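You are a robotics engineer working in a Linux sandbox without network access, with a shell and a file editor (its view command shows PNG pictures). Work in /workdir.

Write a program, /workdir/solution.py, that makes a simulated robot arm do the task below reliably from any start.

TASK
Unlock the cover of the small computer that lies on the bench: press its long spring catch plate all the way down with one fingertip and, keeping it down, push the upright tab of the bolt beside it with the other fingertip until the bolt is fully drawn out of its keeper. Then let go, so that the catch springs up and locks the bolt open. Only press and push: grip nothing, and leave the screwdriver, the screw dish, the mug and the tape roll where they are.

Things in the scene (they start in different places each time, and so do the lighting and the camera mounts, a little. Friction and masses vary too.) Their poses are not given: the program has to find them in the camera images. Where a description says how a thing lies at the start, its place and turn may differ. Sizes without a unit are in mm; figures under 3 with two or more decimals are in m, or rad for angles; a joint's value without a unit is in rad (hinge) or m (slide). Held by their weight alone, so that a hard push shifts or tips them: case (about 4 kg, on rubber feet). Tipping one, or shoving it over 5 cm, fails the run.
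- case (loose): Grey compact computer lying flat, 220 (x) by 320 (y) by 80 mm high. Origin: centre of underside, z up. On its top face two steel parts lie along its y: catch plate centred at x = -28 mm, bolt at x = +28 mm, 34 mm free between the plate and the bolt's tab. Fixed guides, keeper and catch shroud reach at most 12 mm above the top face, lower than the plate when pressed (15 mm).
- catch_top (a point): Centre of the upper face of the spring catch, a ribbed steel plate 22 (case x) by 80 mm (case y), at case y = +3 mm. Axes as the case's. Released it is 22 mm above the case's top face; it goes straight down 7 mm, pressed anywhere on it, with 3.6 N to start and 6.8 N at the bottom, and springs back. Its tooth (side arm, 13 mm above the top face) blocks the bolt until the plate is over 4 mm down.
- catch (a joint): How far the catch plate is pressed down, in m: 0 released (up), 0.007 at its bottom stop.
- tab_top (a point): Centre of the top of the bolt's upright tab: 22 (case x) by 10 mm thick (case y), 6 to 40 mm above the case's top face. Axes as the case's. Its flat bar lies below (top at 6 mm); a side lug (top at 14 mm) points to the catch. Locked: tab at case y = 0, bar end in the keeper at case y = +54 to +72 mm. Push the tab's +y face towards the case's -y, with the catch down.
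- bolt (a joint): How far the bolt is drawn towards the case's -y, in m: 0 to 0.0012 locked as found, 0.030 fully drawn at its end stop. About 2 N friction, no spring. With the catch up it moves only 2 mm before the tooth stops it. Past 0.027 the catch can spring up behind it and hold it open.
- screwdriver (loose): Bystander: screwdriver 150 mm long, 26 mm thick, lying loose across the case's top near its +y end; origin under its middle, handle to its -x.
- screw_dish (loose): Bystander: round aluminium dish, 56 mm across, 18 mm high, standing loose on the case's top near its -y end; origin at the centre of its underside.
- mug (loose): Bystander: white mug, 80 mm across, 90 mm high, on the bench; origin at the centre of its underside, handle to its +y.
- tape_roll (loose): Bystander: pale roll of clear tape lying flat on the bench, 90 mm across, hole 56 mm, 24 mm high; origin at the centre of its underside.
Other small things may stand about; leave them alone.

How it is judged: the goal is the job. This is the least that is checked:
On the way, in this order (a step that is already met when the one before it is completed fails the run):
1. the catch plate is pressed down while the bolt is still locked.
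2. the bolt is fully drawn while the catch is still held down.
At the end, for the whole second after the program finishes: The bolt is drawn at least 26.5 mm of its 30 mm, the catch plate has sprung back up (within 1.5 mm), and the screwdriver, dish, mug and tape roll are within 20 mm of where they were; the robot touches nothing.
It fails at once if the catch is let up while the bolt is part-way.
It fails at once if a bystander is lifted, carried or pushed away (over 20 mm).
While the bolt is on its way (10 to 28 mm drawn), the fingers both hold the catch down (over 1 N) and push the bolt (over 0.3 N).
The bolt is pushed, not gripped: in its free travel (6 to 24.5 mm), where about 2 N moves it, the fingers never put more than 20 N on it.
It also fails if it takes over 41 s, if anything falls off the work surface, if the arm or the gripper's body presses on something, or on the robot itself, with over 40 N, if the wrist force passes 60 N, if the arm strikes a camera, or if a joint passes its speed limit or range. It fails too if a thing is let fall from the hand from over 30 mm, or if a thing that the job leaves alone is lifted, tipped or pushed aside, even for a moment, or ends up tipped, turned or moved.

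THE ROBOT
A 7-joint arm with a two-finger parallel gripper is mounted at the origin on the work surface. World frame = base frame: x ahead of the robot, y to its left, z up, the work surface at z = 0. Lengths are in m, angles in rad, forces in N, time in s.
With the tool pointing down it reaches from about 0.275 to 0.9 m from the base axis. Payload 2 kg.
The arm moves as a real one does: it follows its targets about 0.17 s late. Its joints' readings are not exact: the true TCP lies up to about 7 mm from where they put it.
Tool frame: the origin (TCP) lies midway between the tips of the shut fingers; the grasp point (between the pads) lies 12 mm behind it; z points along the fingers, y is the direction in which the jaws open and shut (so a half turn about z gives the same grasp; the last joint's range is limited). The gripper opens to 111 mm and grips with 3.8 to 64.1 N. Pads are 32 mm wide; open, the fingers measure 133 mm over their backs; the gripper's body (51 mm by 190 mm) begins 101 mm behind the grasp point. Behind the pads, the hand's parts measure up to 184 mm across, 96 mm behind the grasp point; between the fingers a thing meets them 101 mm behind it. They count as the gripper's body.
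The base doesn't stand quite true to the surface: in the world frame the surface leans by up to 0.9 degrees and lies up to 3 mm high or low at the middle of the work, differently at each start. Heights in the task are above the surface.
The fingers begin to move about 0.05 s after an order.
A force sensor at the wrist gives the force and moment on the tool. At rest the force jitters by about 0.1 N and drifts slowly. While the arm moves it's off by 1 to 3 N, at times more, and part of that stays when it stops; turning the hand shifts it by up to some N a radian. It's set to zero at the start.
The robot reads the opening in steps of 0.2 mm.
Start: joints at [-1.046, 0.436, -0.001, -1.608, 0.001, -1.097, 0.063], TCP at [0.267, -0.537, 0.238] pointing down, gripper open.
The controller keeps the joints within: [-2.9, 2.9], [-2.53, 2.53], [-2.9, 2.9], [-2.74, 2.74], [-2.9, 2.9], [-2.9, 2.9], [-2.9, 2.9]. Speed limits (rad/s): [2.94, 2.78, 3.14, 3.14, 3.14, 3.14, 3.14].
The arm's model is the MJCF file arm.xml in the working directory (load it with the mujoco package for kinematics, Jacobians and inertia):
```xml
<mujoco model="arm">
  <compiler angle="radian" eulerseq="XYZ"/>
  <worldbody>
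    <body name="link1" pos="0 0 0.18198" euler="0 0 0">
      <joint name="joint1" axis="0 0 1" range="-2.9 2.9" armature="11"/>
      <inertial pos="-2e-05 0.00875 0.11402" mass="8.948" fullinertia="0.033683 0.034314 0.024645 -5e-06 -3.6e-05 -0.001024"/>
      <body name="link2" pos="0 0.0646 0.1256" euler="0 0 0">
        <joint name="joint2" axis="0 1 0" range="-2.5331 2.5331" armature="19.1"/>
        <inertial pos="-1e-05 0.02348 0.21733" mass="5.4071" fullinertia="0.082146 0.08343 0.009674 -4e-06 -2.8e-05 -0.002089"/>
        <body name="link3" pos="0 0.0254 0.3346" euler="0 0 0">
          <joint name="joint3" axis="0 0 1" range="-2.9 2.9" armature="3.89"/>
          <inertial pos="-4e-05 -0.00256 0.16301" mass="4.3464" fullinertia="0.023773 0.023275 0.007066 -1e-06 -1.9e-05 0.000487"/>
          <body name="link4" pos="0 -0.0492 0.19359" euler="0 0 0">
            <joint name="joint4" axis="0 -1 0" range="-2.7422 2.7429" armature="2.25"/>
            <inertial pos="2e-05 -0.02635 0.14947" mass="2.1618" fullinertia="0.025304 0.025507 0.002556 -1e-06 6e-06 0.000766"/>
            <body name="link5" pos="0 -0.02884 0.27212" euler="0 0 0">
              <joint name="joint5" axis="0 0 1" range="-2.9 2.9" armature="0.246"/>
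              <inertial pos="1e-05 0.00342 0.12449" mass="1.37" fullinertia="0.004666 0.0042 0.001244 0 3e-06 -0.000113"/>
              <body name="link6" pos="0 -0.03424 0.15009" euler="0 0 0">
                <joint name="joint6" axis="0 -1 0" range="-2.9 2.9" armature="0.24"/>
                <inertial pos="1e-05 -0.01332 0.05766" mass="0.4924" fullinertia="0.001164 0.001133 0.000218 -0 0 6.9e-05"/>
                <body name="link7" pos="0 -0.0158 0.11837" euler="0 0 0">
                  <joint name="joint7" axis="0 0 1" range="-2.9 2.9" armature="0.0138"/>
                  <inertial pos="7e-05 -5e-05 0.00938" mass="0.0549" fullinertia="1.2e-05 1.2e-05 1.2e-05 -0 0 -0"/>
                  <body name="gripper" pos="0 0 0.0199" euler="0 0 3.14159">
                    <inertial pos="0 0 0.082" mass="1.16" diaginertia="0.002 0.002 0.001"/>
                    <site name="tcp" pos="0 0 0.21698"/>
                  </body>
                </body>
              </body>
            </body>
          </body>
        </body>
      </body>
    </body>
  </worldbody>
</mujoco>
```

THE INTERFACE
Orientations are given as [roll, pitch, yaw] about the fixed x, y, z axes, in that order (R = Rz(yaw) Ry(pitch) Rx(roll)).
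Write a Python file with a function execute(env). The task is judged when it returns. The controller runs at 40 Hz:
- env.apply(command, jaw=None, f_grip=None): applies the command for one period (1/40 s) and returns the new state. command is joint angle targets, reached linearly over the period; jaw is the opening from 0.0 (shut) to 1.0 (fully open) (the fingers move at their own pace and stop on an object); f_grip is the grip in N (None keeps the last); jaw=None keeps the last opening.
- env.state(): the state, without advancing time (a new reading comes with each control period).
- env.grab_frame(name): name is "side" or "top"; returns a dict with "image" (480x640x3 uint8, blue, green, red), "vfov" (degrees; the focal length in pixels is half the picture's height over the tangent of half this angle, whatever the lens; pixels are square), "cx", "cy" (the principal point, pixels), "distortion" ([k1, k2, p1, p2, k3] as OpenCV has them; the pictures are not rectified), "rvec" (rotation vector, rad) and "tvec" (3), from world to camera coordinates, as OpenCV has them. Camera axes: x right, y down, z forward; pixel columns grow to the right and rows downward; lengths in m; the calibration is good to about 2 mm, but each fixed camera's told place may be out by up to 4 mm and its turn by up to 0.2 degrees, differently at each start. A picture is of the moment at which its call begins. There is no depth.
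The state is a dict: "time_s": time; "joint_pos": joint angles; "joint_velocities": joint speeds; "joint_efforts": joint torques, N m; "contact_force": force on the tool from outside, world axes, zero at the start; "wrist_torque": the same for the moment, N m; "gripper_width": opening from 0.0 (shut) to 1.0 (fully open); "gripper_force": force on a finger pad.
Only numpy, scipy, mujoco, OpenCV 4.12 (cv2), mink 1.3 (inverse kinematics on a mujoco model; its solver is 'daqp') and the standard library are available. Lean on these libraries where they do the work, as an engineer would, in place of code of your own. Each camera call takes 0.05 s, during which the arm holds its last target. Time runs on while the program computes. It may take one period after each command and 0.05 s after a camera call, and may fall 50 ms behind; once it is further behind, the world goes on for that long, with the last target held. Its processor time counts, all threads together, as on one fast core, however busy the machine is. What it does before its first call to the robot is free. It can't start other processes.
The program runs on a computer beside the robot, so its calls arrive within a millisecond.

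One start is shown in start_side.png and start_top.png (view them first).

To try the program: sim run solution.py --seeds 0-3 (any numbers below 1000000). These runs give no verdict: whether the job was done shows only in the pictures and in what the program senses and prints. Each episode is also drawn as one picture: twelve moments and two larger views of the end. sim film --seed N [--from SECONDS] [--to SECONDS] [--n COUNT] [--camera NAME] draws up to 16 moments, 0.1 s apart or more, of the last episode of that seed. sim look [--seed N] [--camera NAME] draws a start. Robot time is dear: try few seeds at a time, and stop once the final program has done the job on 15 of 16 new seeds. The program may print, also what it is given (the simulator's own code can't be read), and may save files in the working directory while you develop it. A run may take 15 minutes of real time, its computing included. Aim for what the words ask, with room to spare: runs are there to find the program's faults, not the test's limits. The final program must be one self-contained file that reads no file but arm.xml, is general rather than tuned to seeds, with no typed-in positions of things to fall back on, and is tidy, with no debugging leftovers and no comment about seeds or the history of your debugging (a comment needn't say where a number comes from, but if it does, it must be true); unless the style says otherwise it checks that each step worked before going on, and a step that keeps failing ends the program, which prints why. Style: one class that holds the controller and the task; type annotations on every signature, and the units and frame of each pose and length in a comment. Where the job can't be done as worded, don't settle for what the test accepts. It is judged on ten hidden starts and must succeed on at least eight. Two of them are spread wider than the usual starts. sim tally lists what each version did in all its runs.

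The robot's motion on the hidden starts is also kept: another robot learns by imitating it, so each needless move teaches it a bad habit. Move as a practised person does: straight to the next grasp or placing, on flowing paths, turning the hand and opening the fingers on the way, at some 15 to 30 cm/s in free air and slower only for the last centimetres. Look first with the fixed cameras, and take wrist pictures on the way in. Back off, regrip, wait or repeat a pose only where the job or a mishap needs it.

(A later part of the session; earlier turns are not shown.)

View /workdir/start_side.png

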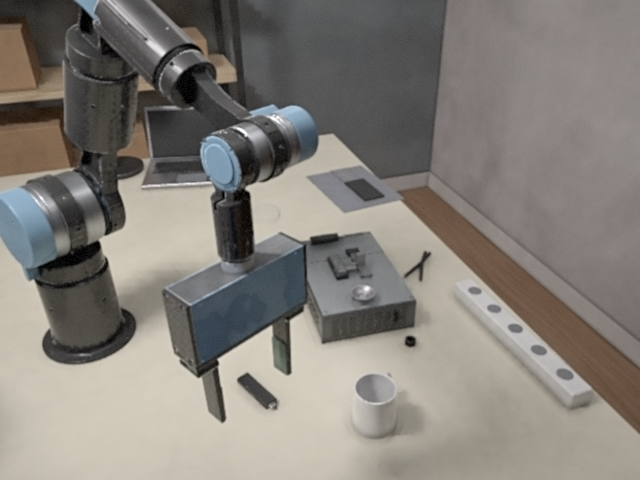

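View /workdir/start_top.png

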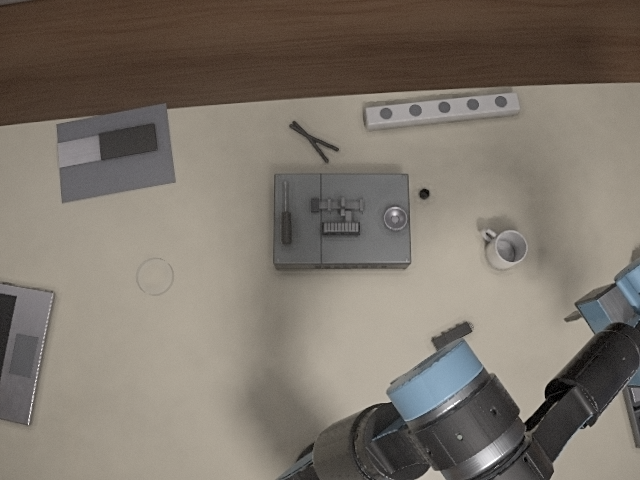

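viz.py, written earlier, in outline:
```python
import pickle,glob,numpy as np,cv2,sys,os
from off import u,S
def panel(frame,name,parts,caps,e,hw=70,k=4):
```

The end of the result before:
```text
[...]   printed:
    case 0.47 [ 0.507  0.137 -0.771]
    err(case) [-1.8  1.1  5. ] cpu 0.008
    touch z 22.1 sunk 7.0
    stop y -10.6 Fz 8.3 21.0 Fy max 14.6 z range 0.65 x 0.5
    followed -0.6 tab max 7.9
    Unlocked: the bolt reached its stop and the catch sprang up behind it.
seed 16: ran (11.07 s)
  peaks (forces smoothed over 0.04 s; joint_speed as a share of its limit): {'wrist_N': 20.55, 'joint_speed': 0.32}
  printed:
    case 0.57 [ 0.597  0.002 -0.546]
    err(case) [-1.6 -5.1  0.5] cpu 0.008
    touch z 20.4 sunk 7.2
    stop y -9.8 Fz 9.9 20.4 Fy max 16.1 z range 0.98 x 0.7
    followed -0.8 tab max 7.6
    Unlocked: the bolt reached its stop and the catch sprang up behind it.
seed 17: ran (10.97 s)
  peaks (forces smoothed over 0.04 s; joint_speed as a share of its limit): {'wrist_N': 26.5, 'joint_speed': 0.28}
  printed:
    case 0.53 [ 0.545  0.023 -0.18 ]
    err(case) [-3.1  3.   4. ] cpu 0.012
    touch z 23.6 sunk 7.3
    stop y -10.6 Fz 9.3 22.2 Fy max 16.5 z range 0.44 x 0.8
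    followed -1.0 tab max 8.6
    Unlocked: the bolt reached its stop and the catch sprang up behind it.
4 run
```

```bash
cd /workdir; python - <<'E'
from viz import *
for r in load()[-10:]:
    L=r['log'];K=L[L[:,0]==2];d=30-(K[:,6]-K[-1,6]);m=(d>6)&(d<28.5);A=L[L[:,0]==0];v=np.linalg.norm(np.diff(A[:,5:8],axis=0),axis=1)/np.diff(A[:,1]);vy=-np.diff(K[:,6])[m[1:]]*40
    print('push %.1f..%.1f  hold min %.1f  slide speed %.0f..%.0f  approach peak %.0f  phase ends'%(K[m,12].min(),K[m,12].max(),K[m,10].min(),vy.min(),vy.max(),v.max()),[round(L[L[:,0]==k][-1,1],1) for k in range(4)],'|q|max',abs(L[:,13:]).max(0).round(1))
E
sed -n 1,300p solution.py; awk 'length>120' solution.py
```

```bash
cd /workdir; sim film --seed 14 --from 3 --to 9 --n 12 --camera side
```

```text
push 2.3..3.1  hold min 9.6  slide speed 9..30  approach peak 294  phase ends [np.float64(3.1), np.float64(5.0), np.float64(7.5), np.float64(9.1)] |q|max [1.  0.6 0.  1.9 0.  1.1 2.4]
push 1.8..2.8  hold min 10.6  slide speed 10..32  approach peak 293  phase ends [np.float64(3.5), np.float64(5.4), np.float64(7.8), np.float64(9.4)] |q|max [1.  0.6 0.  2.  0.  1.1 1.3]
push 2.1..3.0  hold min 9.8  slide speed 9..32  approach peak 292  phase ends [np.float64(2.6), np.float64(4.4), np.float64(6.8), np.float64(8.4)] |q|max [1.  0.5 0.  2.1 0.  1.1 2.1]
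push 2.4..3.3  hold min 10.8  slide speed 8..34  approach peak 292  phase ends [np.float64(2.5), np.float64(4.3), np.float64(7.4), np.float64(9.1)] |q|max [1.  0.5 0.  1.9 0.  1.1 1.5]
push 2.2..3.7  hold min 9.7  slide speed 7..31  approach peak 293  phase ends [np.float64(3.2), np.float64(5.0), np.float64(7.6), np.float64(9.2)] |q|max [1.  0.5 0.  2.  0.  1.1 2.1]
push 2.3..3.5  hold min 9.5  slide speed 8..32  approach peak 292  phase ends [np.float64(3.8), np.float64(5.7), np.float64(8.2), np.float64(9.8)] |q|max [1.  0.6 0.  1.9 0.  1.1 2.1]
push 1.0..2.1  hold min 10.1  slide speed 13..34  approach peak 294  phase ends [np.float64(2.4), np.float64(4.5), np.float64(7.1), np.float64(8.7)] |q|max [1.  0.5 0.  2.  0.  1.1 0.7]
push 2.4..3.0  hold min 9.4  slide speed 9..31  approach peak 293  phase ends [np.float64(3.2), np.float64(5.3), np.float64(8.0), np.float64(9.6)] |q|max [1.  0.5 0.  1.9 0.  1.1 1.9]
push 2.5..3.2  hold min 10.4  slide speed 9..31  approach peak 293  phase ends [np.float64(3.3), np.float64(5.5), np.float64(8.0), np.float64(9.7)] |q|max [1.  0.6 0.  1.8 0.  1.1 2.2]
push 2.3..3.0  hold min 8.8  slide speed 7..30  approach peak 292  phase ends [np.float64(3.7), np.float64(5.8), np.float64(8.5), np.float64(10.1)] |q|max [1.  0.5 0.  2.  0.  1.1 0.5]
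"""Unlock the computer's cover: hold the catch down with one fingertip, push the bolt with the other.

The jaws are opened to the spacing of the catch plate and the bolt's tab. One fingertip presses the
plate to its stop; the hand then slides along the plate, so that the other pushes the tab ahead of it.

Units are m, rad, N and s throughout. Frames:
  world  the robot's base frame;
  case   the case's axes, with the origin at the centre of its top face;
  tool   origin at the TCP, z along the fingers, y along the jaws' travel.
"""
from __future__ import annotations

from itertools import product
from typing import Any, Callable

import cv2
import mink
import mujoco
import numpy as np
from scipy.interpolate import BPoly
from scipy.ndimage import map_coordinates
from scipy.optimize import minimize
from scipy.spatial.transform import Rotation

Array = np.ndarray
Frame = dict[str, Any]  # a picture with its calibration, from env.grab_frame
Capsule = tuple[Array, Array, float]  # two ends and a radius (m, world)
View = tuple[Frame, list[Array], list[Capsule]]  # a frame, with the hand's parts and the arm at its moment

DT = 1 / 40  # s, control period

# The case (m, case frame).
CASE_HALF = (0.110, 0.160)
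CASE_HEIGHT = 0.080
PLATE_RECT = (-0.039, -0.017, -0.037, 0.043)  # x from, x to, y from, y to
PLATE_Z = 0.022
KEEPER_RECT = (0.012, 0.044, 0.054, 0.072)
KEEPER_Z = 0.011
SEAM_Y = 0.0495  # the dark line across the top face
PART_X = 0.028  # the plate is centred at -PART_X, the tab at +PART_X
TAB_FACE_Y = 0.005
CATCH_TRAVEL = 0.007
BOLT_TRAVEL = 0.030

# The hand (m, tool frame).
JAW_SPAN = 0.111
PAD_HALF_WIDTH = 0.016
FINGER_HALF_WIDTH = 0.013  # this and the sizes below describe the hand's silhouette
FINGER_LENGTH = 0.100
FINGER_TIP = (0.002, 0.007)  # inner and outer face, outwards from the jaw's opening
FINGER_ROOT = (0.003, 0.011)
BODY_HALF = (0.0255, 0.094)
BODY_Z = (-0.122, -0.219)
JAW_OPENING = 2 * PART_X - sum(FINGER_TIP)  # centres the fingertips on the plate and the tab

# TCP way points (m, case frame).
TAB_CONTACT_Y = TAB_FACE_Y + PAD_HALF_WIDTH
LANDING_Y = TAB_CONTACT_Y + 0.010
HOVER_Z = 0.060
CLEAR_Z = 0.075

# Forces (N).
GRIP = 40.0  # only keeps the fingers stiff: there is nothing between them
TOUCH = 1.5
HOLD = 11.5  # the catch's spring gives 6.8 N at the bottom
HOLD_MIN = 8.5
TAB_STOP = 6.0  # the bolt runs at about 2 N
TAB_LIMIT = 12.0
WRIST_LIMIT = 48.0
HOLD_GAIN = 4e-4  # m/s of height per N of error in the holding force


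class StepFailed(Exception):
    """A step did not have its effect, and it is safe to lift off and try again."""


class Abort(Exception):
    """The job cannot go on."""


class CoverUnlocker:
    """The arm's controller, the vision and the task."""

    def __init__(self, env: Any) -> None:
        self.env = env
        self.model = mujoco.MjModel.from_xml_path("arm.xml")
        self.sensed = mujoco.MjData(self.model)  # the arm as its joints read
        self.ik = mink.Configuration(self.model)  # the arm as commanded
        self.tcp_task = mink.FrameTask("tcp", "site", position_cost=1.0, orientation_cost=0.5)
        self.elbow_task = mink.PostureTask(self.model, cost=[0, 0, 0.02, 0, 0.02, 0, 0])
        self.elbow_task.set_target(np.zeros(7))
        self.seen_origin = np.zeros(3)  # m, world: the case frame's origin, as the top camera sees it
        self.origin = np.zeros(3)  # m, world: the same point, as the arm must aim for it
        self.axes = np.eye(3)  # rotation from case to world; the two coincide until the case is found
        self.wrench_zero = np.zeros(6)  # N and N m, world: the wrist's reading in free air
        self.empty_view = np.empty(0)  # the top camera's picture before the hand comes over the case
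        self.read(env.state())
        self.ik.update(self.state["joint_pos"])
        self.target = self.tcp()  # m, case: commanded TCP
        self.yaw = self.tool_yaw()  # rad, world: commanded direction of the tool's x

    # ---------------------------------------------------------------- the task

    def run(self) -> None:
        """Do the job, or print why it could not be done."""
        try:
            self.find_case()
            self.approach()
            for shift in ((0.0, 0.0), (0.005, 0.004), (-0.005, 0.004)):  # m, case x and y
                try:
                    self.sight_hand()
                    released_z = self.press_catch(np.array([shift[0], LANDING_Y + shift[1]]))
                    self.draw_bolt()
                    self.let_go(released_z)
                    print("Unlocked: the bolt reached its stop and the catch sprang up behind it.")
                    return
                except StepFailed as failure:
                    print(f"Attempt failed: {failure}.")
                    self.back_off()
            raise Abort("three attempts failed")
        except Abort as reason:
            print(f"Stopped: {reason}.")

    def approach(self) -> None:
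        """Arc over to above the latch, turning the hand and setting the jaws on the way."""
        start = self.tcp()
        end = np.array([0.0, LANDING_Y, HOVER_Z])
        bend = np.append(end[:2] + 0.1 * (start - end)[:2], start[2])
        path = BPoly(np.array([start, (2 * start + bend) / 3, bend, end])[:, None], [0.0, 1.0])
        knots = np.linspace(0.0, 1.0, 200)
        lengths = np.cumsum(np.linalg.norm(np.diff(path(knots), axis=0, prepend=[start]), axis=1))
        first_yaw, turn = self.yaw, self.hand_turn()
        for u in self.ramp(max(lengths[-1] / 0.21, abs(turn) / 0.9, 1.0)):
            self.yaw = first_yaw + u * turn
            self.step(path(np.interp(u * lengths[-1], lengths, knots)))

    def hand_turn(self) -> float:
        """The smallest turn (rad, about world z) that lays the jaws along the case's x within joint 7's range."""
        case_yaw = np.arctan2(self.axes[1, 0], self.axes[0, 0])
        turn = (case_yaw - self.yaw) % np.pi - np.pi / 2
        here = self.sensed.site("tcp").xpos
        swing = np.arctan2(self.origin[1], self.origin[0]) - np.arctan2(here[1], here[0])
        last_joint = self.ik.q[6] + swing - turn
        return turn if abs(last_joint) < 2.5 else turn + np.pi * np.sign(last_joint)

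    def press_catch(self, spot: Array) -> float:
        """Press the plate to its stop with the TCP at spot (m, case x and y).

        Returns the TCP's height (m, case) at which the fingertip met the released plate.
        """
        start = self.target.copy()
        readings = []
        while self.pad_load() < TOUCH:
            readings.append(self.raw_wrench())
            self.wrench_zero = np.median(readings[-10:], axis=0)
            elapsed, height = len(readings) * DT, self.target[2]
            if height < PLATE_Z - 0.018:
                raise StepFailed("the fingertip found nothing to press")
            speed = min(np.interp(height - PLATE_Z, (0.002, 0.020, 0.030), (0.018, 0.035, 0.070)), 0.4 * elapsed)
            across = start[:2] + self.ease(elapsed / 0.4) * (spot - start[:2])
            self.step(np.append(across, height - speed * DT))
        released_z = self.tcp()[2]
        if released_z > PLATE_Z + 0.011:
            raise StepFailed("a fingertip met something above the plate")

        bottom_z = released_z - CATCH_TRAVEL
        for _ in range(int(3.0 / DT)):
            if self.wrench()[2] > HOLD_MIN:
                break
            speed = np.clip(12.0 * (self.target[2] - bottom_z), 0.004, 0.018)
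            self.step(self.target - [0.0, 0.0, speed * DT])
        sunk = released_z - self.tcp()[2]
        if abs(sunk - CATCH_TRAVEL) > 0.002 or self.wrench()[2] < HOLD_MIN:
            raise StepFailed(f"the fingertip sank {1e3 * sunk:.1f} mm, which is not the catch's travel")
        return released_z

    def draw_bolt(self) -> None:
        """Slide towards the case's -y, holding the catch down, until the bolt is felt at its stop."""
        lane_x, speed = self.target[0], 0.0
        pushes = []
        for _ in range(int(8.0 / DT)):
            x, y, _ = self.tcp()
            drawn = TAB_CONTACT_Y - y
            pushes.append(self.tab_force())
            push = np.mean(pushes[-2:])
            if push > (TAB_STOP if drawn > BOLT_TRAVEL - 0.006 else TAB_LIMIT):
                if drawn > BOLT_TRAVEL - 0.011:  # drawn is only as exact as the sighting
                    return
                if drawn < 0.010:
                    raise StepFailed("the bolt is still blocked")
                raise Abort(f"the bolt jammed after {1e3 * drawn:.0f} mm; the catch is kept down")
            if drawn > BOLT_TRAVEL + 0.015:
                raise StepFailed("the finger missed the tab")
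            # Until the fingertip slips, drag bends the arm and wedges it down: go gently while it does.
            excess = self.wrench()[2] - HOLD
            cruise = min(np.interp(BOLT_TRAVEL - drawn, (0.005, 0.014), (0.010, 0.030)),
                         np.interp(excess, (1.5, 5.0), (0.030, 0.010)))
            speed += np.clip(cruise - speed, -0.15 * DT, 0.06 * DT)
            self.step(self.target + DT * np.array([1.5 * (lane_x - x), -speed, HOLD_GAIN * excess]))
        raise Abort("the hand does not slide along the plate")

    def let_go(self, released_z: float) -> None:
        """Ease off the tab and lift clear, feeling the plate follow up to released_z (m, case)."""
        start = self.target.copy()
        end = np.append(self.tcp()[:2] + [0.0, 0.003], CLEAR_Z)
        followed_z = start[2]
        for t in np.arange(DT, 1.45, DT):
            back, up = self.ease(t / 0.3), self.ease((t - 0.15) / 1.3)
            self.step(start + [back, back, up] * (end - start))
            if self.pad_load() > TOUCH:
                followed_z = self.tcp()[2]
        self.dwell(0.2)
        if followed_z < released_z - 0.0025:
            raise Abort("the catch did not spring all the way up")
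        if self.pad_load() > TOUCH:
            raise Abort("a finger still touches something")

    def back_off(self) -> None:
        """After a failed attempt, lift off and return to the hover point."""
        self.step(self.tcp() + [0.0, 0.002, 0.003])  # takes the load off at once
        self.glide(np.append(self.target[:2], HOVER_Z), 0.8)
        self.glide(np.array([0.0, LANDING_Y, HOVER_Z]), 0.6)

    # ---------------------------------------------------------------- motion and force

    def step(self, target: Array) -> None:
        """Command the TCP, pointing down, to target (m, case) for one period."""
        self.target = target
        self.tcp_task.set_target(mink.SE3.from_rotation_and_translation(
            mink.SO3.from_rpy_radians(np.pi, 0.0, self.yaw), self.origin + self.axes @ target))
        for _ in range(2):
            change = mink.solve_ik(self.ik, [self.tcp_task, self.elbow_task], 1.0, "daqp", damping=1e-6)
            self.ik.integrate_inplace(change, 1.0)
        self.read(self.env.apply(self.ik.q, jaw=JAW_OPENING / JAW_SPAN, f_grip=GRIP))
        if np.linalg.norm(self.wrench()[:3]) > WRIST_LIMIT:
            self.env.apply(self.state["joint_pos"])
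            raise Abort("the force on the wrist is too high")

    def glide(self, end: Array, duration: float) -> None:
        """Move in a straight line to end (m, case) in duration (s)."""
        start = self.target.copy()
        for u in self.ramp(duration):
            self.step(start + u * (end - start))

    def dwell(self, duration: float) -> None:
        """Hold the target for duration (s), while the arm catches up with it."""
        self.glide(self.target, duration)

    @staticmethod
    def ease(u: float) -> float:
        """A smooth step from 0 to 1 as u goes from 0 to 1."""
        return 0.5 - 0.5 * np.cos(np.pi * np.clip(u, 0.0, 1.0))

    @staticmethod
    def ramp(duration: float) -> Array:
        """Progress from 0 to 1, one value a period: speeds up, cruises and slows down over duration (s)."""
        u = np.linspace(0.0, 1.0, int(duration / DT) + 2)[1:-1]
        speed = np.sin(0.5 * np.pi * np.minimum(np.minimum(u, 1 - u) / 0.28, 1.0)) ** 2
        return np.cumsum(speed) / speed.sum()

    def read(self, state: dict[str, Any]) -> None:
        """Take in a new reading of the robot."""
        self.state = state
        self.sensed.qpos[:] = state["joint_pos"]
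        mujoco.mj_kinematics(self.model, self.sensed)

    def tcp(self) -> Array:
        """The sensed TCP (m, case)."""
        return self.axes.T @ (self.sensed.site("tcp").xpos - self.origin)

    def tool_yaw(self) -> float:
        """The sensed direction of the tool's x (rad, about world z)."""
        rotation = self.sensed.site("tcp").xmat.reshape(3, 3)
        return float(np.arctan2(rotation[1, 0], rotation[0, 0]))

    def raw_wrench(self) -> Array:
        """The wrist's force and moment as read (N and N m, world)."""
        return np.concatenate([self.state["contact_force"], self.state["wrist_torque"]])

    def wrench(self) -> Array:
        """The force and moment on the tool from contact (N and N m, case)."""
        return ((self.raw_wrench() - self.wrench_zero).reshape(2, 3) @ self.axes).ravel()

    def pad_load(self) -> float:
        """The load (N) on both fingertips together; the robot reports the mean of the two."""
        return 2.0 * self.state["gripper_force"]

    def tab_force(self) -> float:
        """The push (N) on the tab: the moment about z tells it from the other finger's drag on the plate."""
        wrench = self.wrench()
        return 0.5 * (wrench[1] + wrench[5] / PART_X)

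    # ---------------------------------------------------------------- finding the case

    def find_case(self) -> None:
        """Set the case frame from the top camera: the outline roughly, then the latch exactly."""
        for attempt in range(3):
            if attempt:  # the elbow may hide the latch: swing it further out of the picture
                self.glide(self.about_z(-0.2) @ self.target, 0.8)
                self.dwell(0.2)
```

```text
picture: /workdir/pics/part_0_14.png
```

```bash
cd /workdir; sim run solution.py --seeds 2000-2007 | grep -v printed:; sim run solution.py --seeds 2008-2015 | grep -v printed:
```

View /workdir/pics/part_0_14.png

```text
seed 2000: ran (10.97 s, 0.05 s of it while the program computed)
  peaks (forces smoothed over 0.04 s; joint_speed as a share of its limit): {'wrist_N': 24.37, 'joint_speed': 0.26}
    Unlocked: the bolt reached its stop and the catch sprang up behind it.
seed 2001: ran (10.37 s)
  peaks (forces smoothed over 0.04 s; joint_speed as a share of its limit): {'wrist_N': 24.73, 'joint_speed': 0.23}
    Unlocked: the bolt reached its stop and the catch sprang up behind it.
seed 2002: ran (11.55 s, 0.05 s of it while the program computed)
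  peaks (forces smoothed over 0.04 s; joint_speed as a share of its limit): {'wrist_N': 22.48, 'joint_speed': 0.29}
    Unlocked: the bolt reached its stop and the catch sprang up behind it.
seed 2003: ran (10.22 s, 0.05 s of it while the program computed)
  peaks (forces smoothed over 0.04 s; joint_speed as a share of its limit): {'wrist_N': 22.09, 'joint_speed': 0.24}
    Unlocked: the bolt reached its stop and the catch sprang up behind it.
seed 2004: ran (10.82 s)
  peaks (forces smoothed over 0.04 s; joint_speed as a share of its limit): {'wrist_N': 22.96, 'joint_speed': 0.22}
    Unlocked: the bolt reached its stop and the catch sprang up behind it.
seed 2005: ran (10.77 s)
  peaks (forces smoothed over 0.04 s; joint_speed as a share of its limit): {'wrist_N': 24.23, 'joint_speed': 0.22}
    Unlocked: the bolt reached its stop and the catch sprang up behind it.
seed 2006: ran (11.12 s, 0.05 s of it while the program computed)
  peaks (forces smoothed over 0.04 s; joint_speed as a share of its limit): {'wrist_N': 28.83, 'joint_speed': 0.24}
    Unlocked: the bolt reached its stop and the catch sprang up behind it.
seed 2007: ran (10.72 s)
  peaks (forces smoothed over 0.04 s; joint_speed as a share of its limit): {'wrist_N': 23.03, 'joint_speed': 0.22}
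    Unlocked: the bolt reached its stop and the catch sprang up behind it.
seed 2000 drawn, picture: /workdir/pics/film_35_2000.png
seed 2001 drawn, picture: /workdir/pics/film_35_2001.png
seed 2002 drawn, picture: /workdir/pics/film_35_2002.png
seed 2003 drawn, picture: /workdir/pics/film_35_2003.png
seed 2004 drawn, picture: /workdir/pics/film_35_2004.png
seed 2005 drawn, picture: /workdir/pics/film_35_2005.png
seed 2006 drawn, picture: /workdir/pics/film_35_2006.png
seed 2007 drawn, picture: /workdir/pics/film_35_2007.png
8 run
seed 2008: ran (10.8 s)
  peaks (forces smoothed over 0.04 s; joint_speed as a share of its limit): {'wrist_N': 23.52, 'joint_speed': 0.33}
    Unlocked: the bolt reached its stop and the catch sprang up behind it.
seed 2009: ran (10.85 s)
  peaks (forces smoothed over 0.04 s; joint_speed as a share of its limit): {'wrist_N': 22.02, 'joint_speed': 0.22}
    Unlocked: the bolt reached its stop and the catch sprang up behind it.
seed 2010: ran (10.27 s)
  peaks (forces smoothed over 0.04 s; joint_speed as a share of its limit): {'wrist_N': 27.07, 'joint_speed': 0.35}
    Unlocked: the bolt reached its stop and the catch sprang up behind it.
seed 2011: ran (11.05 s)
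  peaks (forces smoothed over 0.04 s; joint_speed as a share of its limit): {'wrist_N': 21.95, 'joint_speed': 0.29}
    Unlocked: the bolt reached its stop and the catch sprang up behind it.
seed 2012: ran (10.15 s)
  peaks (forces smoothed over 0.04 s; joint_speed as a share of its limit): {'wrist_N': 19.85, 'joint_speed': 0.4}
    Unlocked: the bolt reached its stop and the catch sprang up behind it.
seed 2013: ran (9.87 s)
  peaks (forces smoothed over 0.04 s; joint_speed as a share of its limit): {'wrist_N': 21.74, 'joint_speed': 0.21}
    Unlocked: the bolt reached its stop and the catch sprang up behind it.
seed 2014: ran (10.92 s)
  peaks (forces smoothed over 0.04 s; joint_speed as a share of its limit): {'wrist_N': 25.26, 'joint_speed': 0.24}
    Unlocked: the bolt reached its stop and the catch sprang up behind it.
seed 2015: ran (10.35 s)
  peaks (forces smoothed over 0.04 s; joint_speed as a share of its limit): {'wrist_N': 24.34, 'joint_speed': 0.23}
    Unlocked: the bolt reached its stop and the catch sprang up behind it.
seed 2008 drawn, picture: /workdir/pics/film_43_2008.png
seed 2009 drawn, picture: /workdir/pics/film_43_2009.png
seed 2010 drawn, picture: /workdir/pics/film_43_2010.png
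seed 2011 drawn, picture: /workdir/pics/film_43_2011.png
seed 2012 drawn, picture: /workdir/pics/film_43_2012.png
seed 2013 drawn, picture: /workdir/pics/film_43_2013.png
seed 2014 drawn, picture: /workdir/pics/film_43_2014.png
seed 2015 drawn, picture: /workdir/pics/film_43_2015.png
8 run
```

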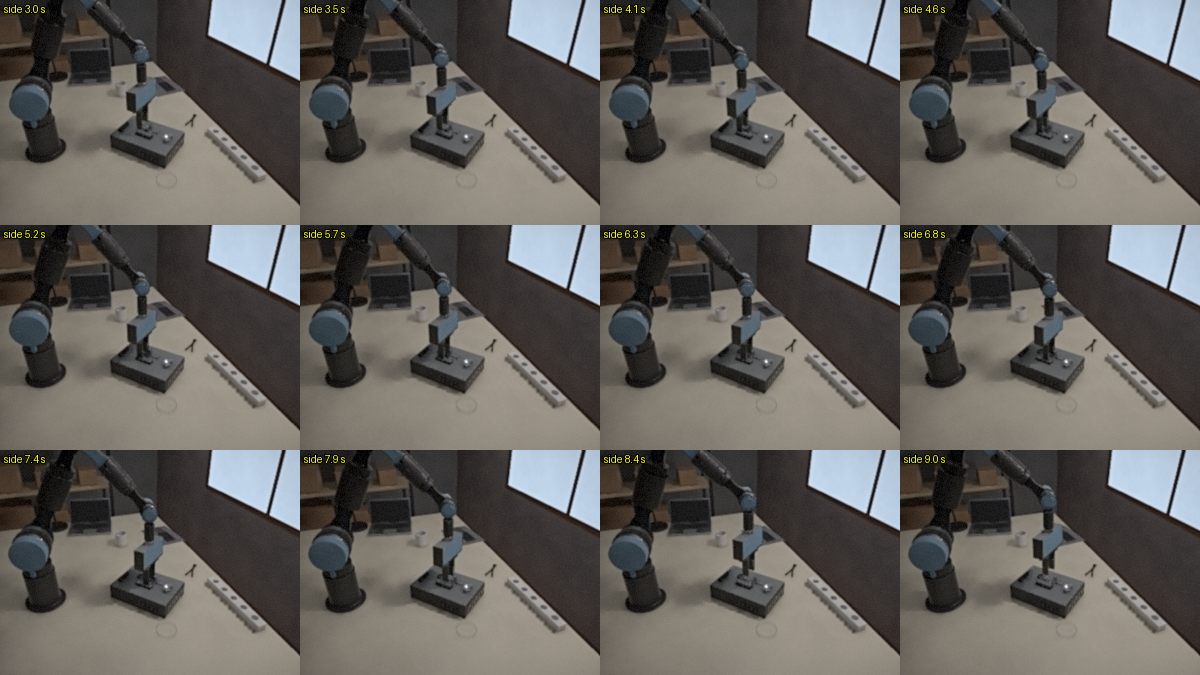

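```bash
cd /workdir; python - <<'E'
from viz import *
T=[]
for f in sorted(glob.glob('pics/film_*_20[01]?.png')):
    im=cv2.imread(f)[675:,600:];T.append(cv2.resize(im[140:320,200:420],None,fx=2.3,fy=2.3,interpolation=cv2.INTER_CUBIC))
cv2.imwrite('pics/z.png',np.vstack([np.hstack(T[i:i+4]) for i in range(0,16,4)]))
T=[]
for r in load()[-8:]:
    v,u.origin,u.axes,e,st=r['looks'][0];u.seen_origin=u.origin
    A=[u.aligned_to_case(f,u.log_brightness(f['image'][...,2])) for f in (v['side'][0],r['end']['side'])]
    print('case shift px',round(A[1]['cx']-A[0]['cx'],2),round(A[1]['cy']-A[0]['cy'],2))
    c=u.project(A[0],u.origin+[0,0,.02]);T.append(np.hstack([cv2.resize(cv2.getRectSubPix(a['image'],(100,70),tuple(c)),None,fx=5,fy=5,interpolation=cv2.INTER_CUBIC) for a in A]))
cv2.imwrite('pics/z2.png',np.vstack([np.hstack(T[i:i+2]) for i in range(0,8,2)]))
E
sim tally solution.py
```

View /workdir/pics/z.png

View /workdir/pics/z2.png

```text
case shift px 0.75 -0.38
case shift px 0.38 0.19
case shift px 0.0 0.0
case shift px 0.0 0.0
case shift px 0.19 0.19
case shift px 0.0 0.0
case shift px 0.0 0.0
case shift px 0.0 0.0
version 1, grab.py: 4 runs, on seeds 0-3; peak wrist force 0 N, highest fall 0 mm, largest shift of a thing to be left alone 0 mm
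version 2, exp.py: 3 runs, on seeds 0-2; peak wrist force 37 N, highest fall 0 mm, largest shift of a thing to be left alone 0 mm
version 3, dev.py: 6 runs, on seeds 2-7; peak wrist force 28 N, highest fall 0 mm, largest shift of a thing to be left alone 0 mm
version 4, dev.py: 6 runs, on seeds 8-13; peak wrist force 24 N, highest fall 0 mm, largest shift of a thing to be left alone 0 mm
version 5, fault.py: 3 runs, on seeds 0-2; peak wrist force 48 N, highest fall 0 mm, largest shift of a thing to be left alone 0 mm
version 6, fault.py: 1 runs, on seeds 0; peak wrist force 25 N, highest fall 0 mm, largest shift of a thing to be left alone 0 mm
version 7, dev.py: 4 runs, on seeds 14-17; peak wrist force 26 N, highest fall 0 mm, largest shift of a thing to be left alone 0 mm
version 8, solution.py as it stands: 16 runs, on seeds 2000-2015; peak wrist force 29 N, highest fall 0 mm, largest shift of a thing to be left alone 0 mm
```

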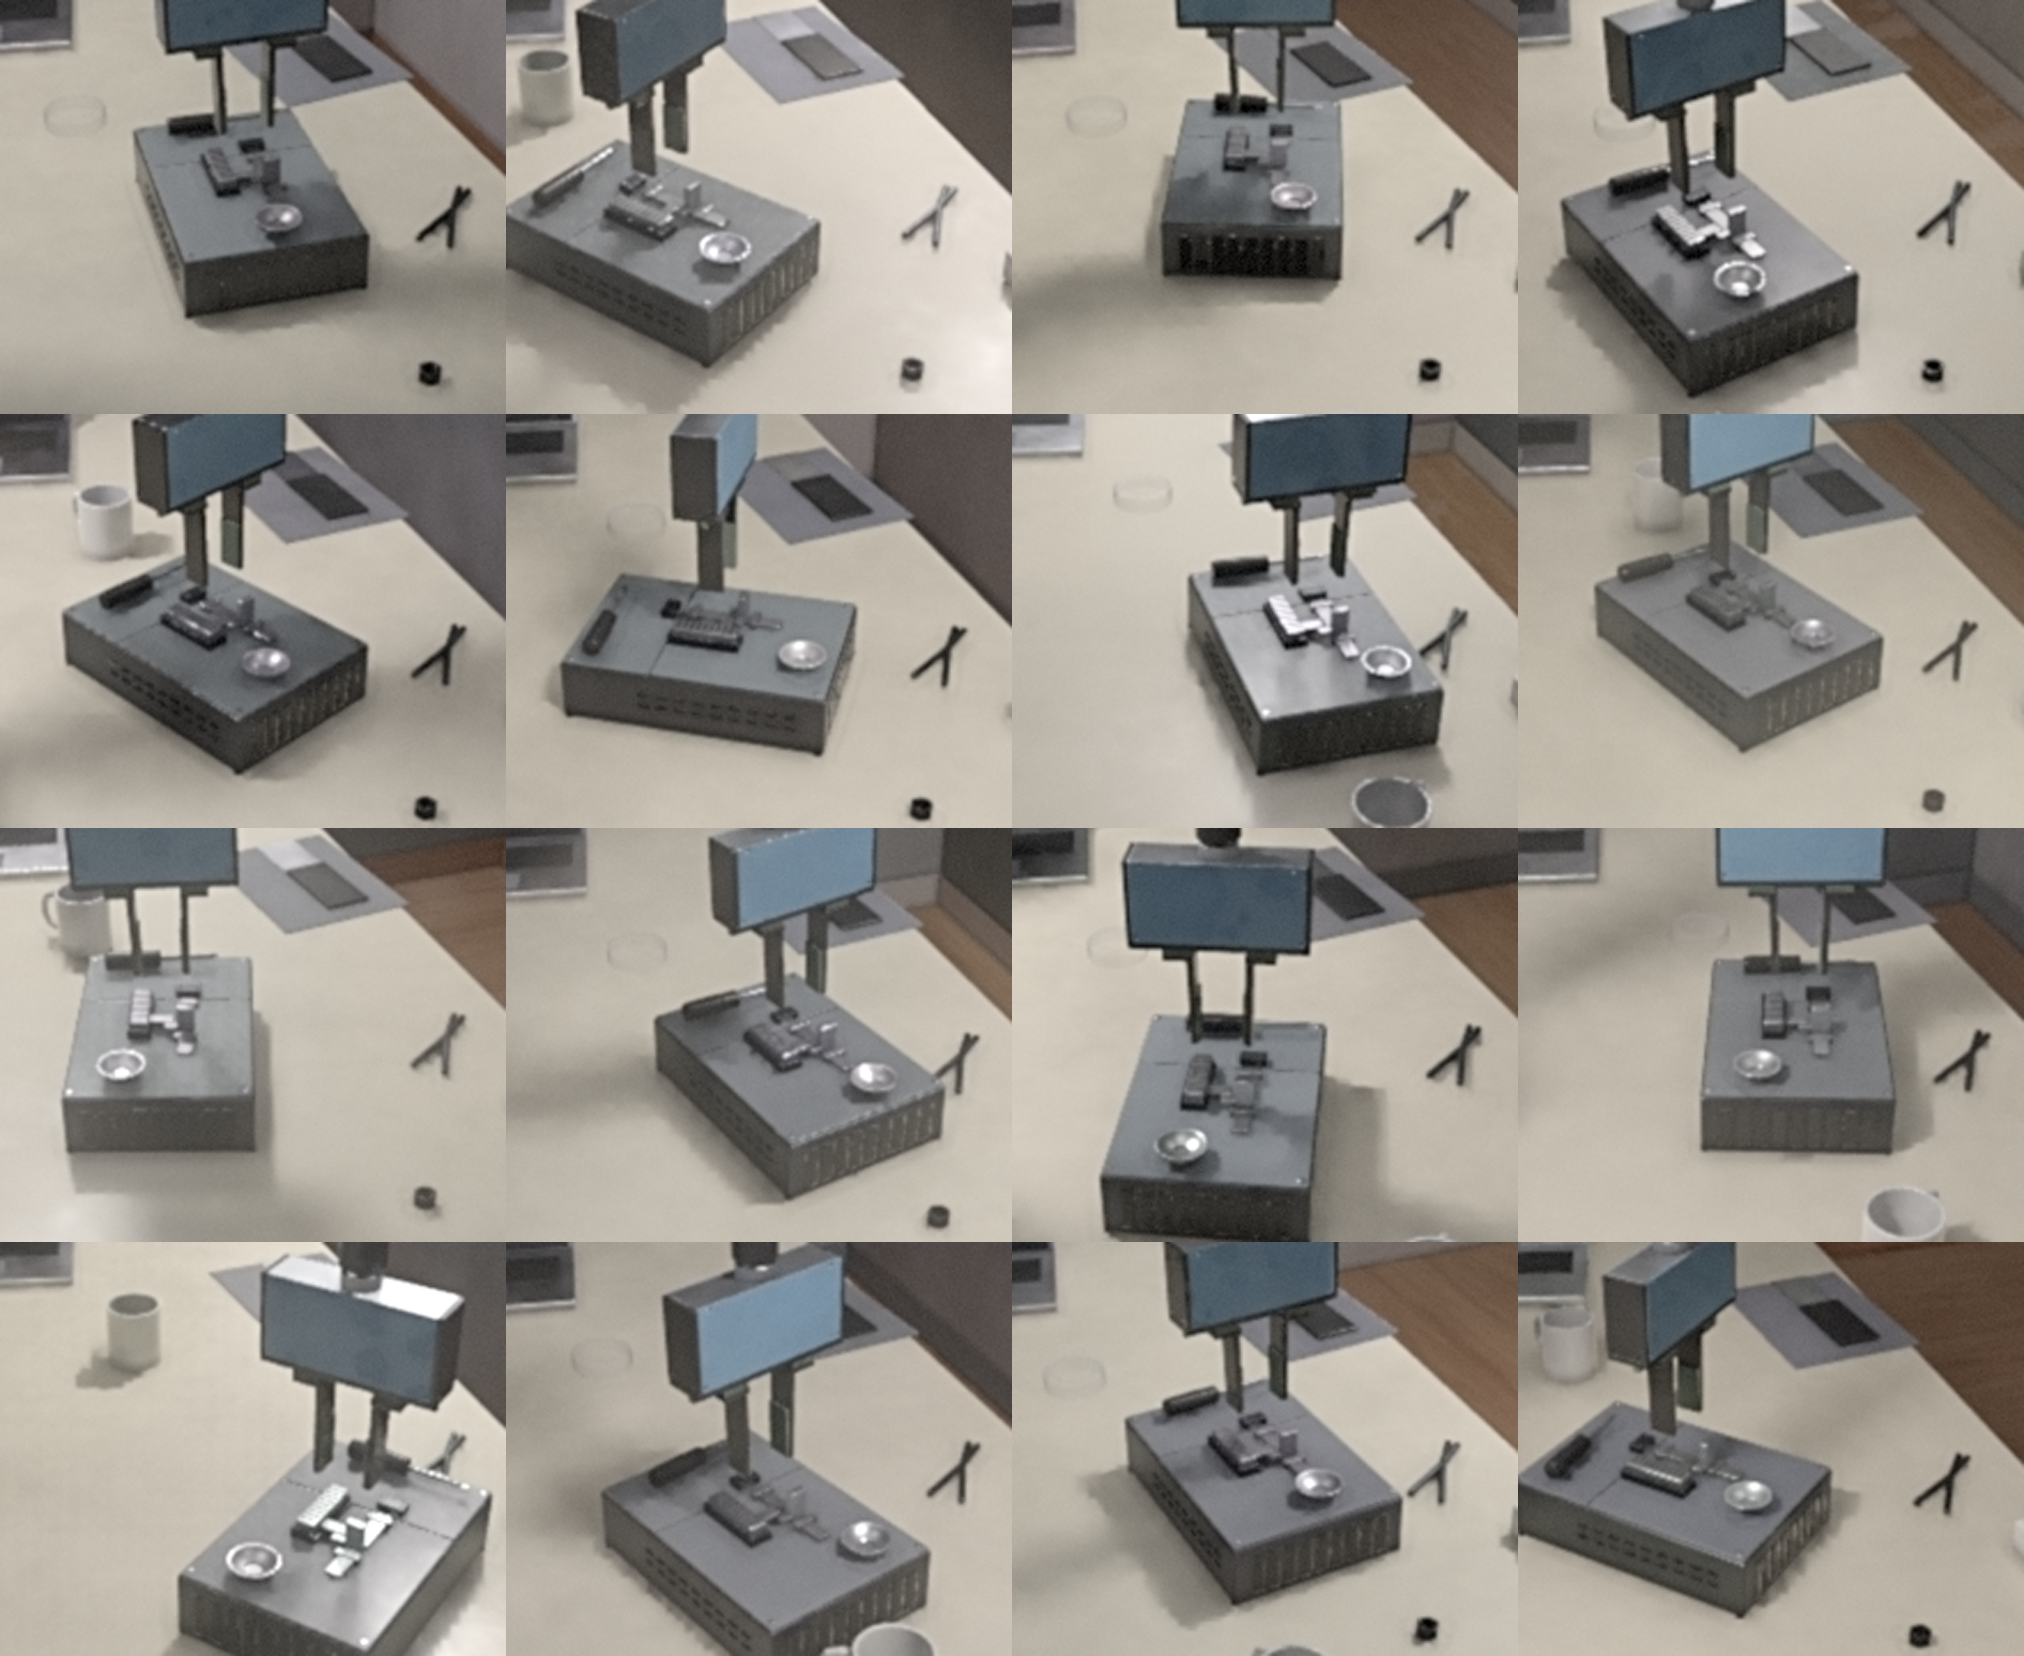

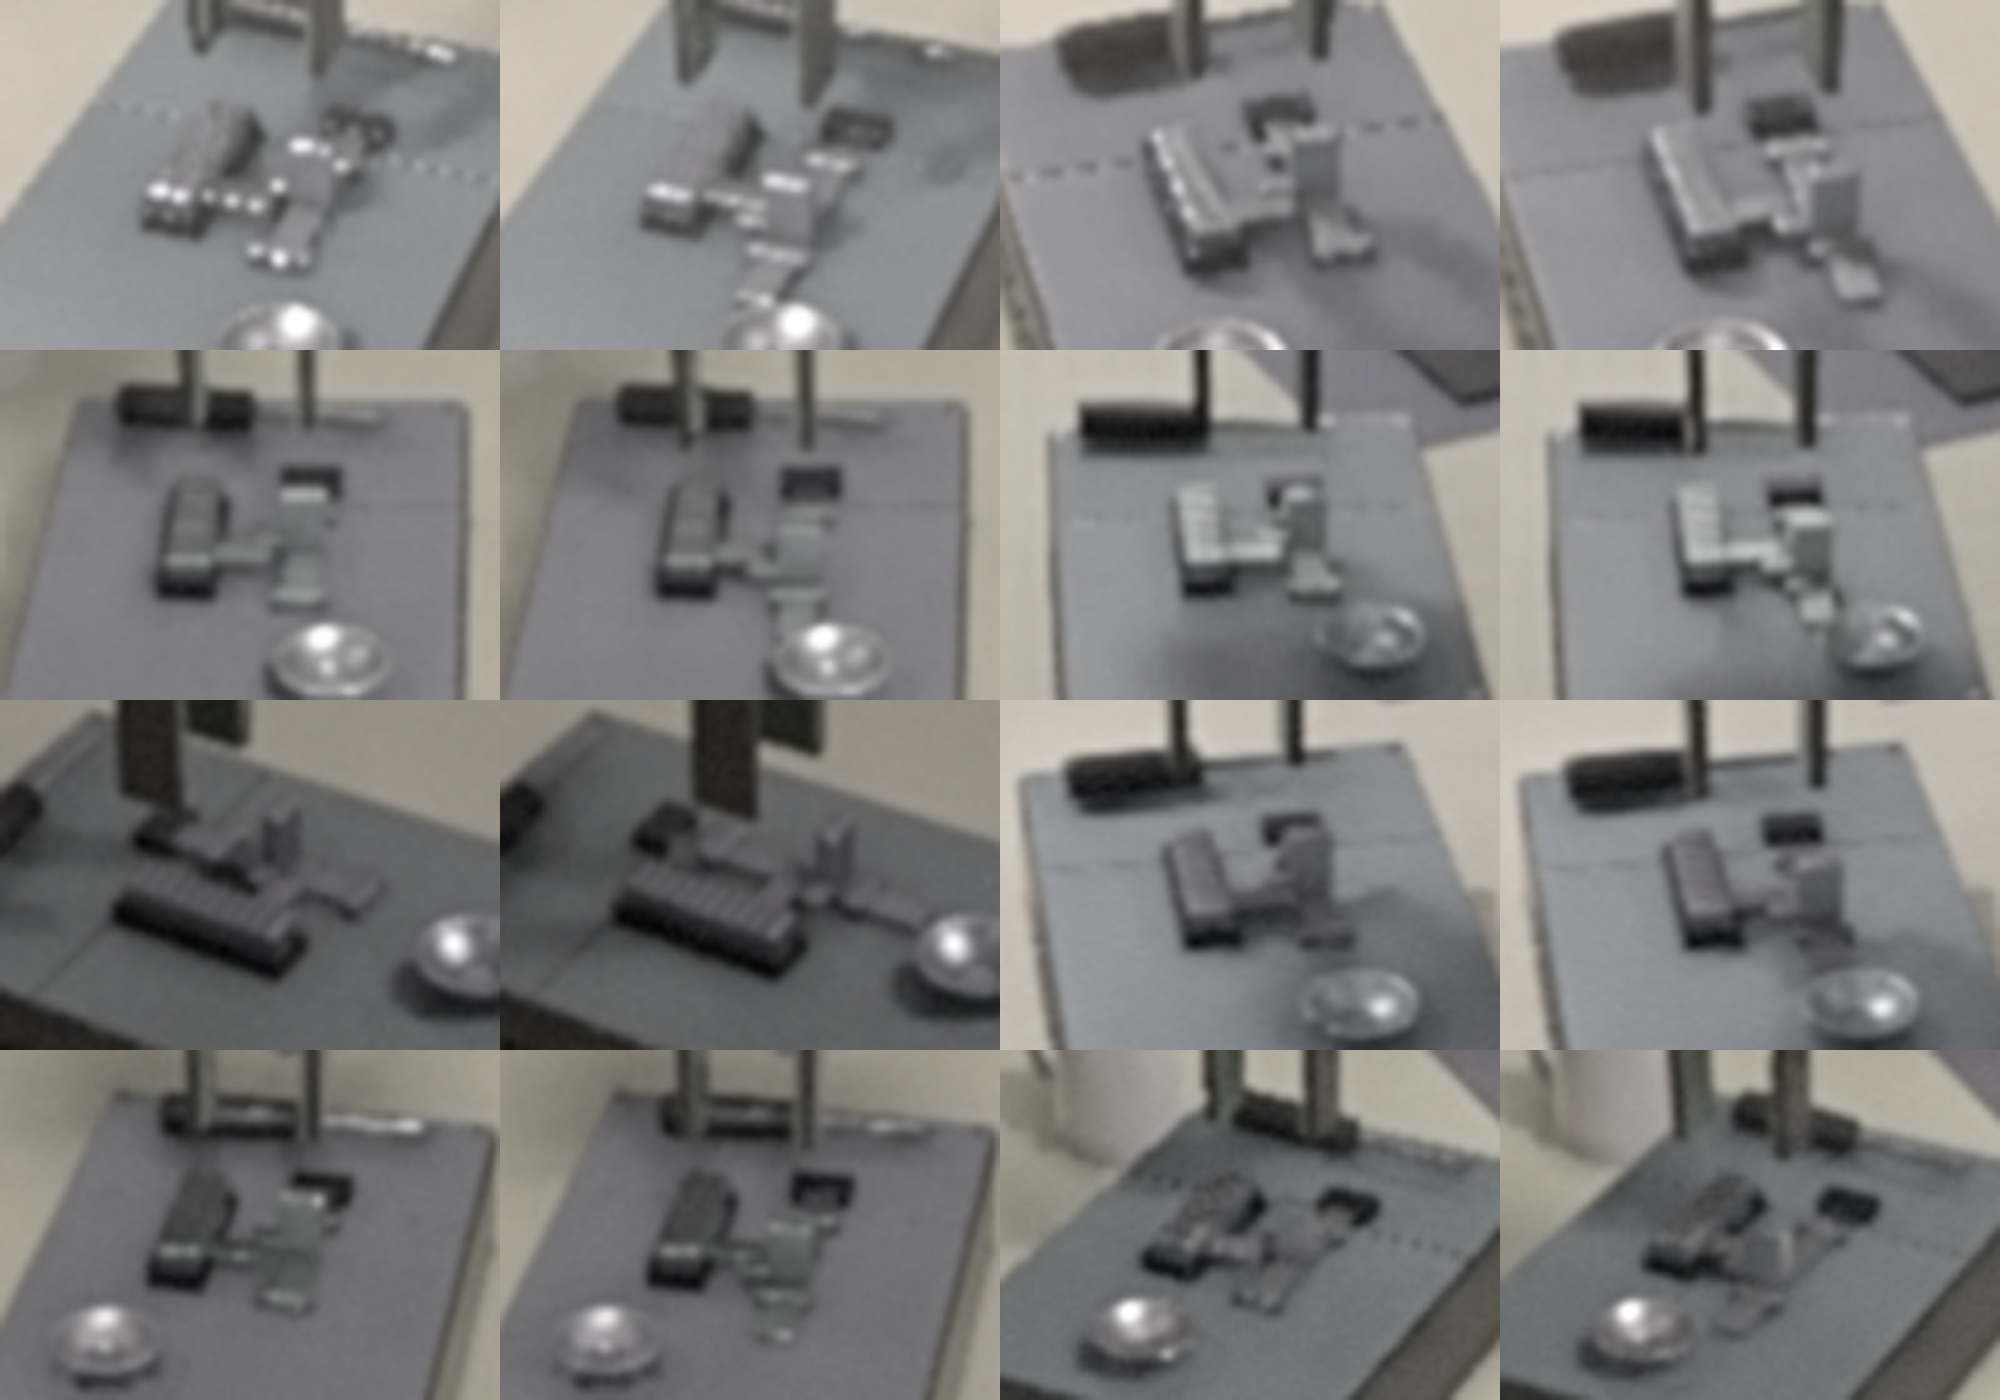

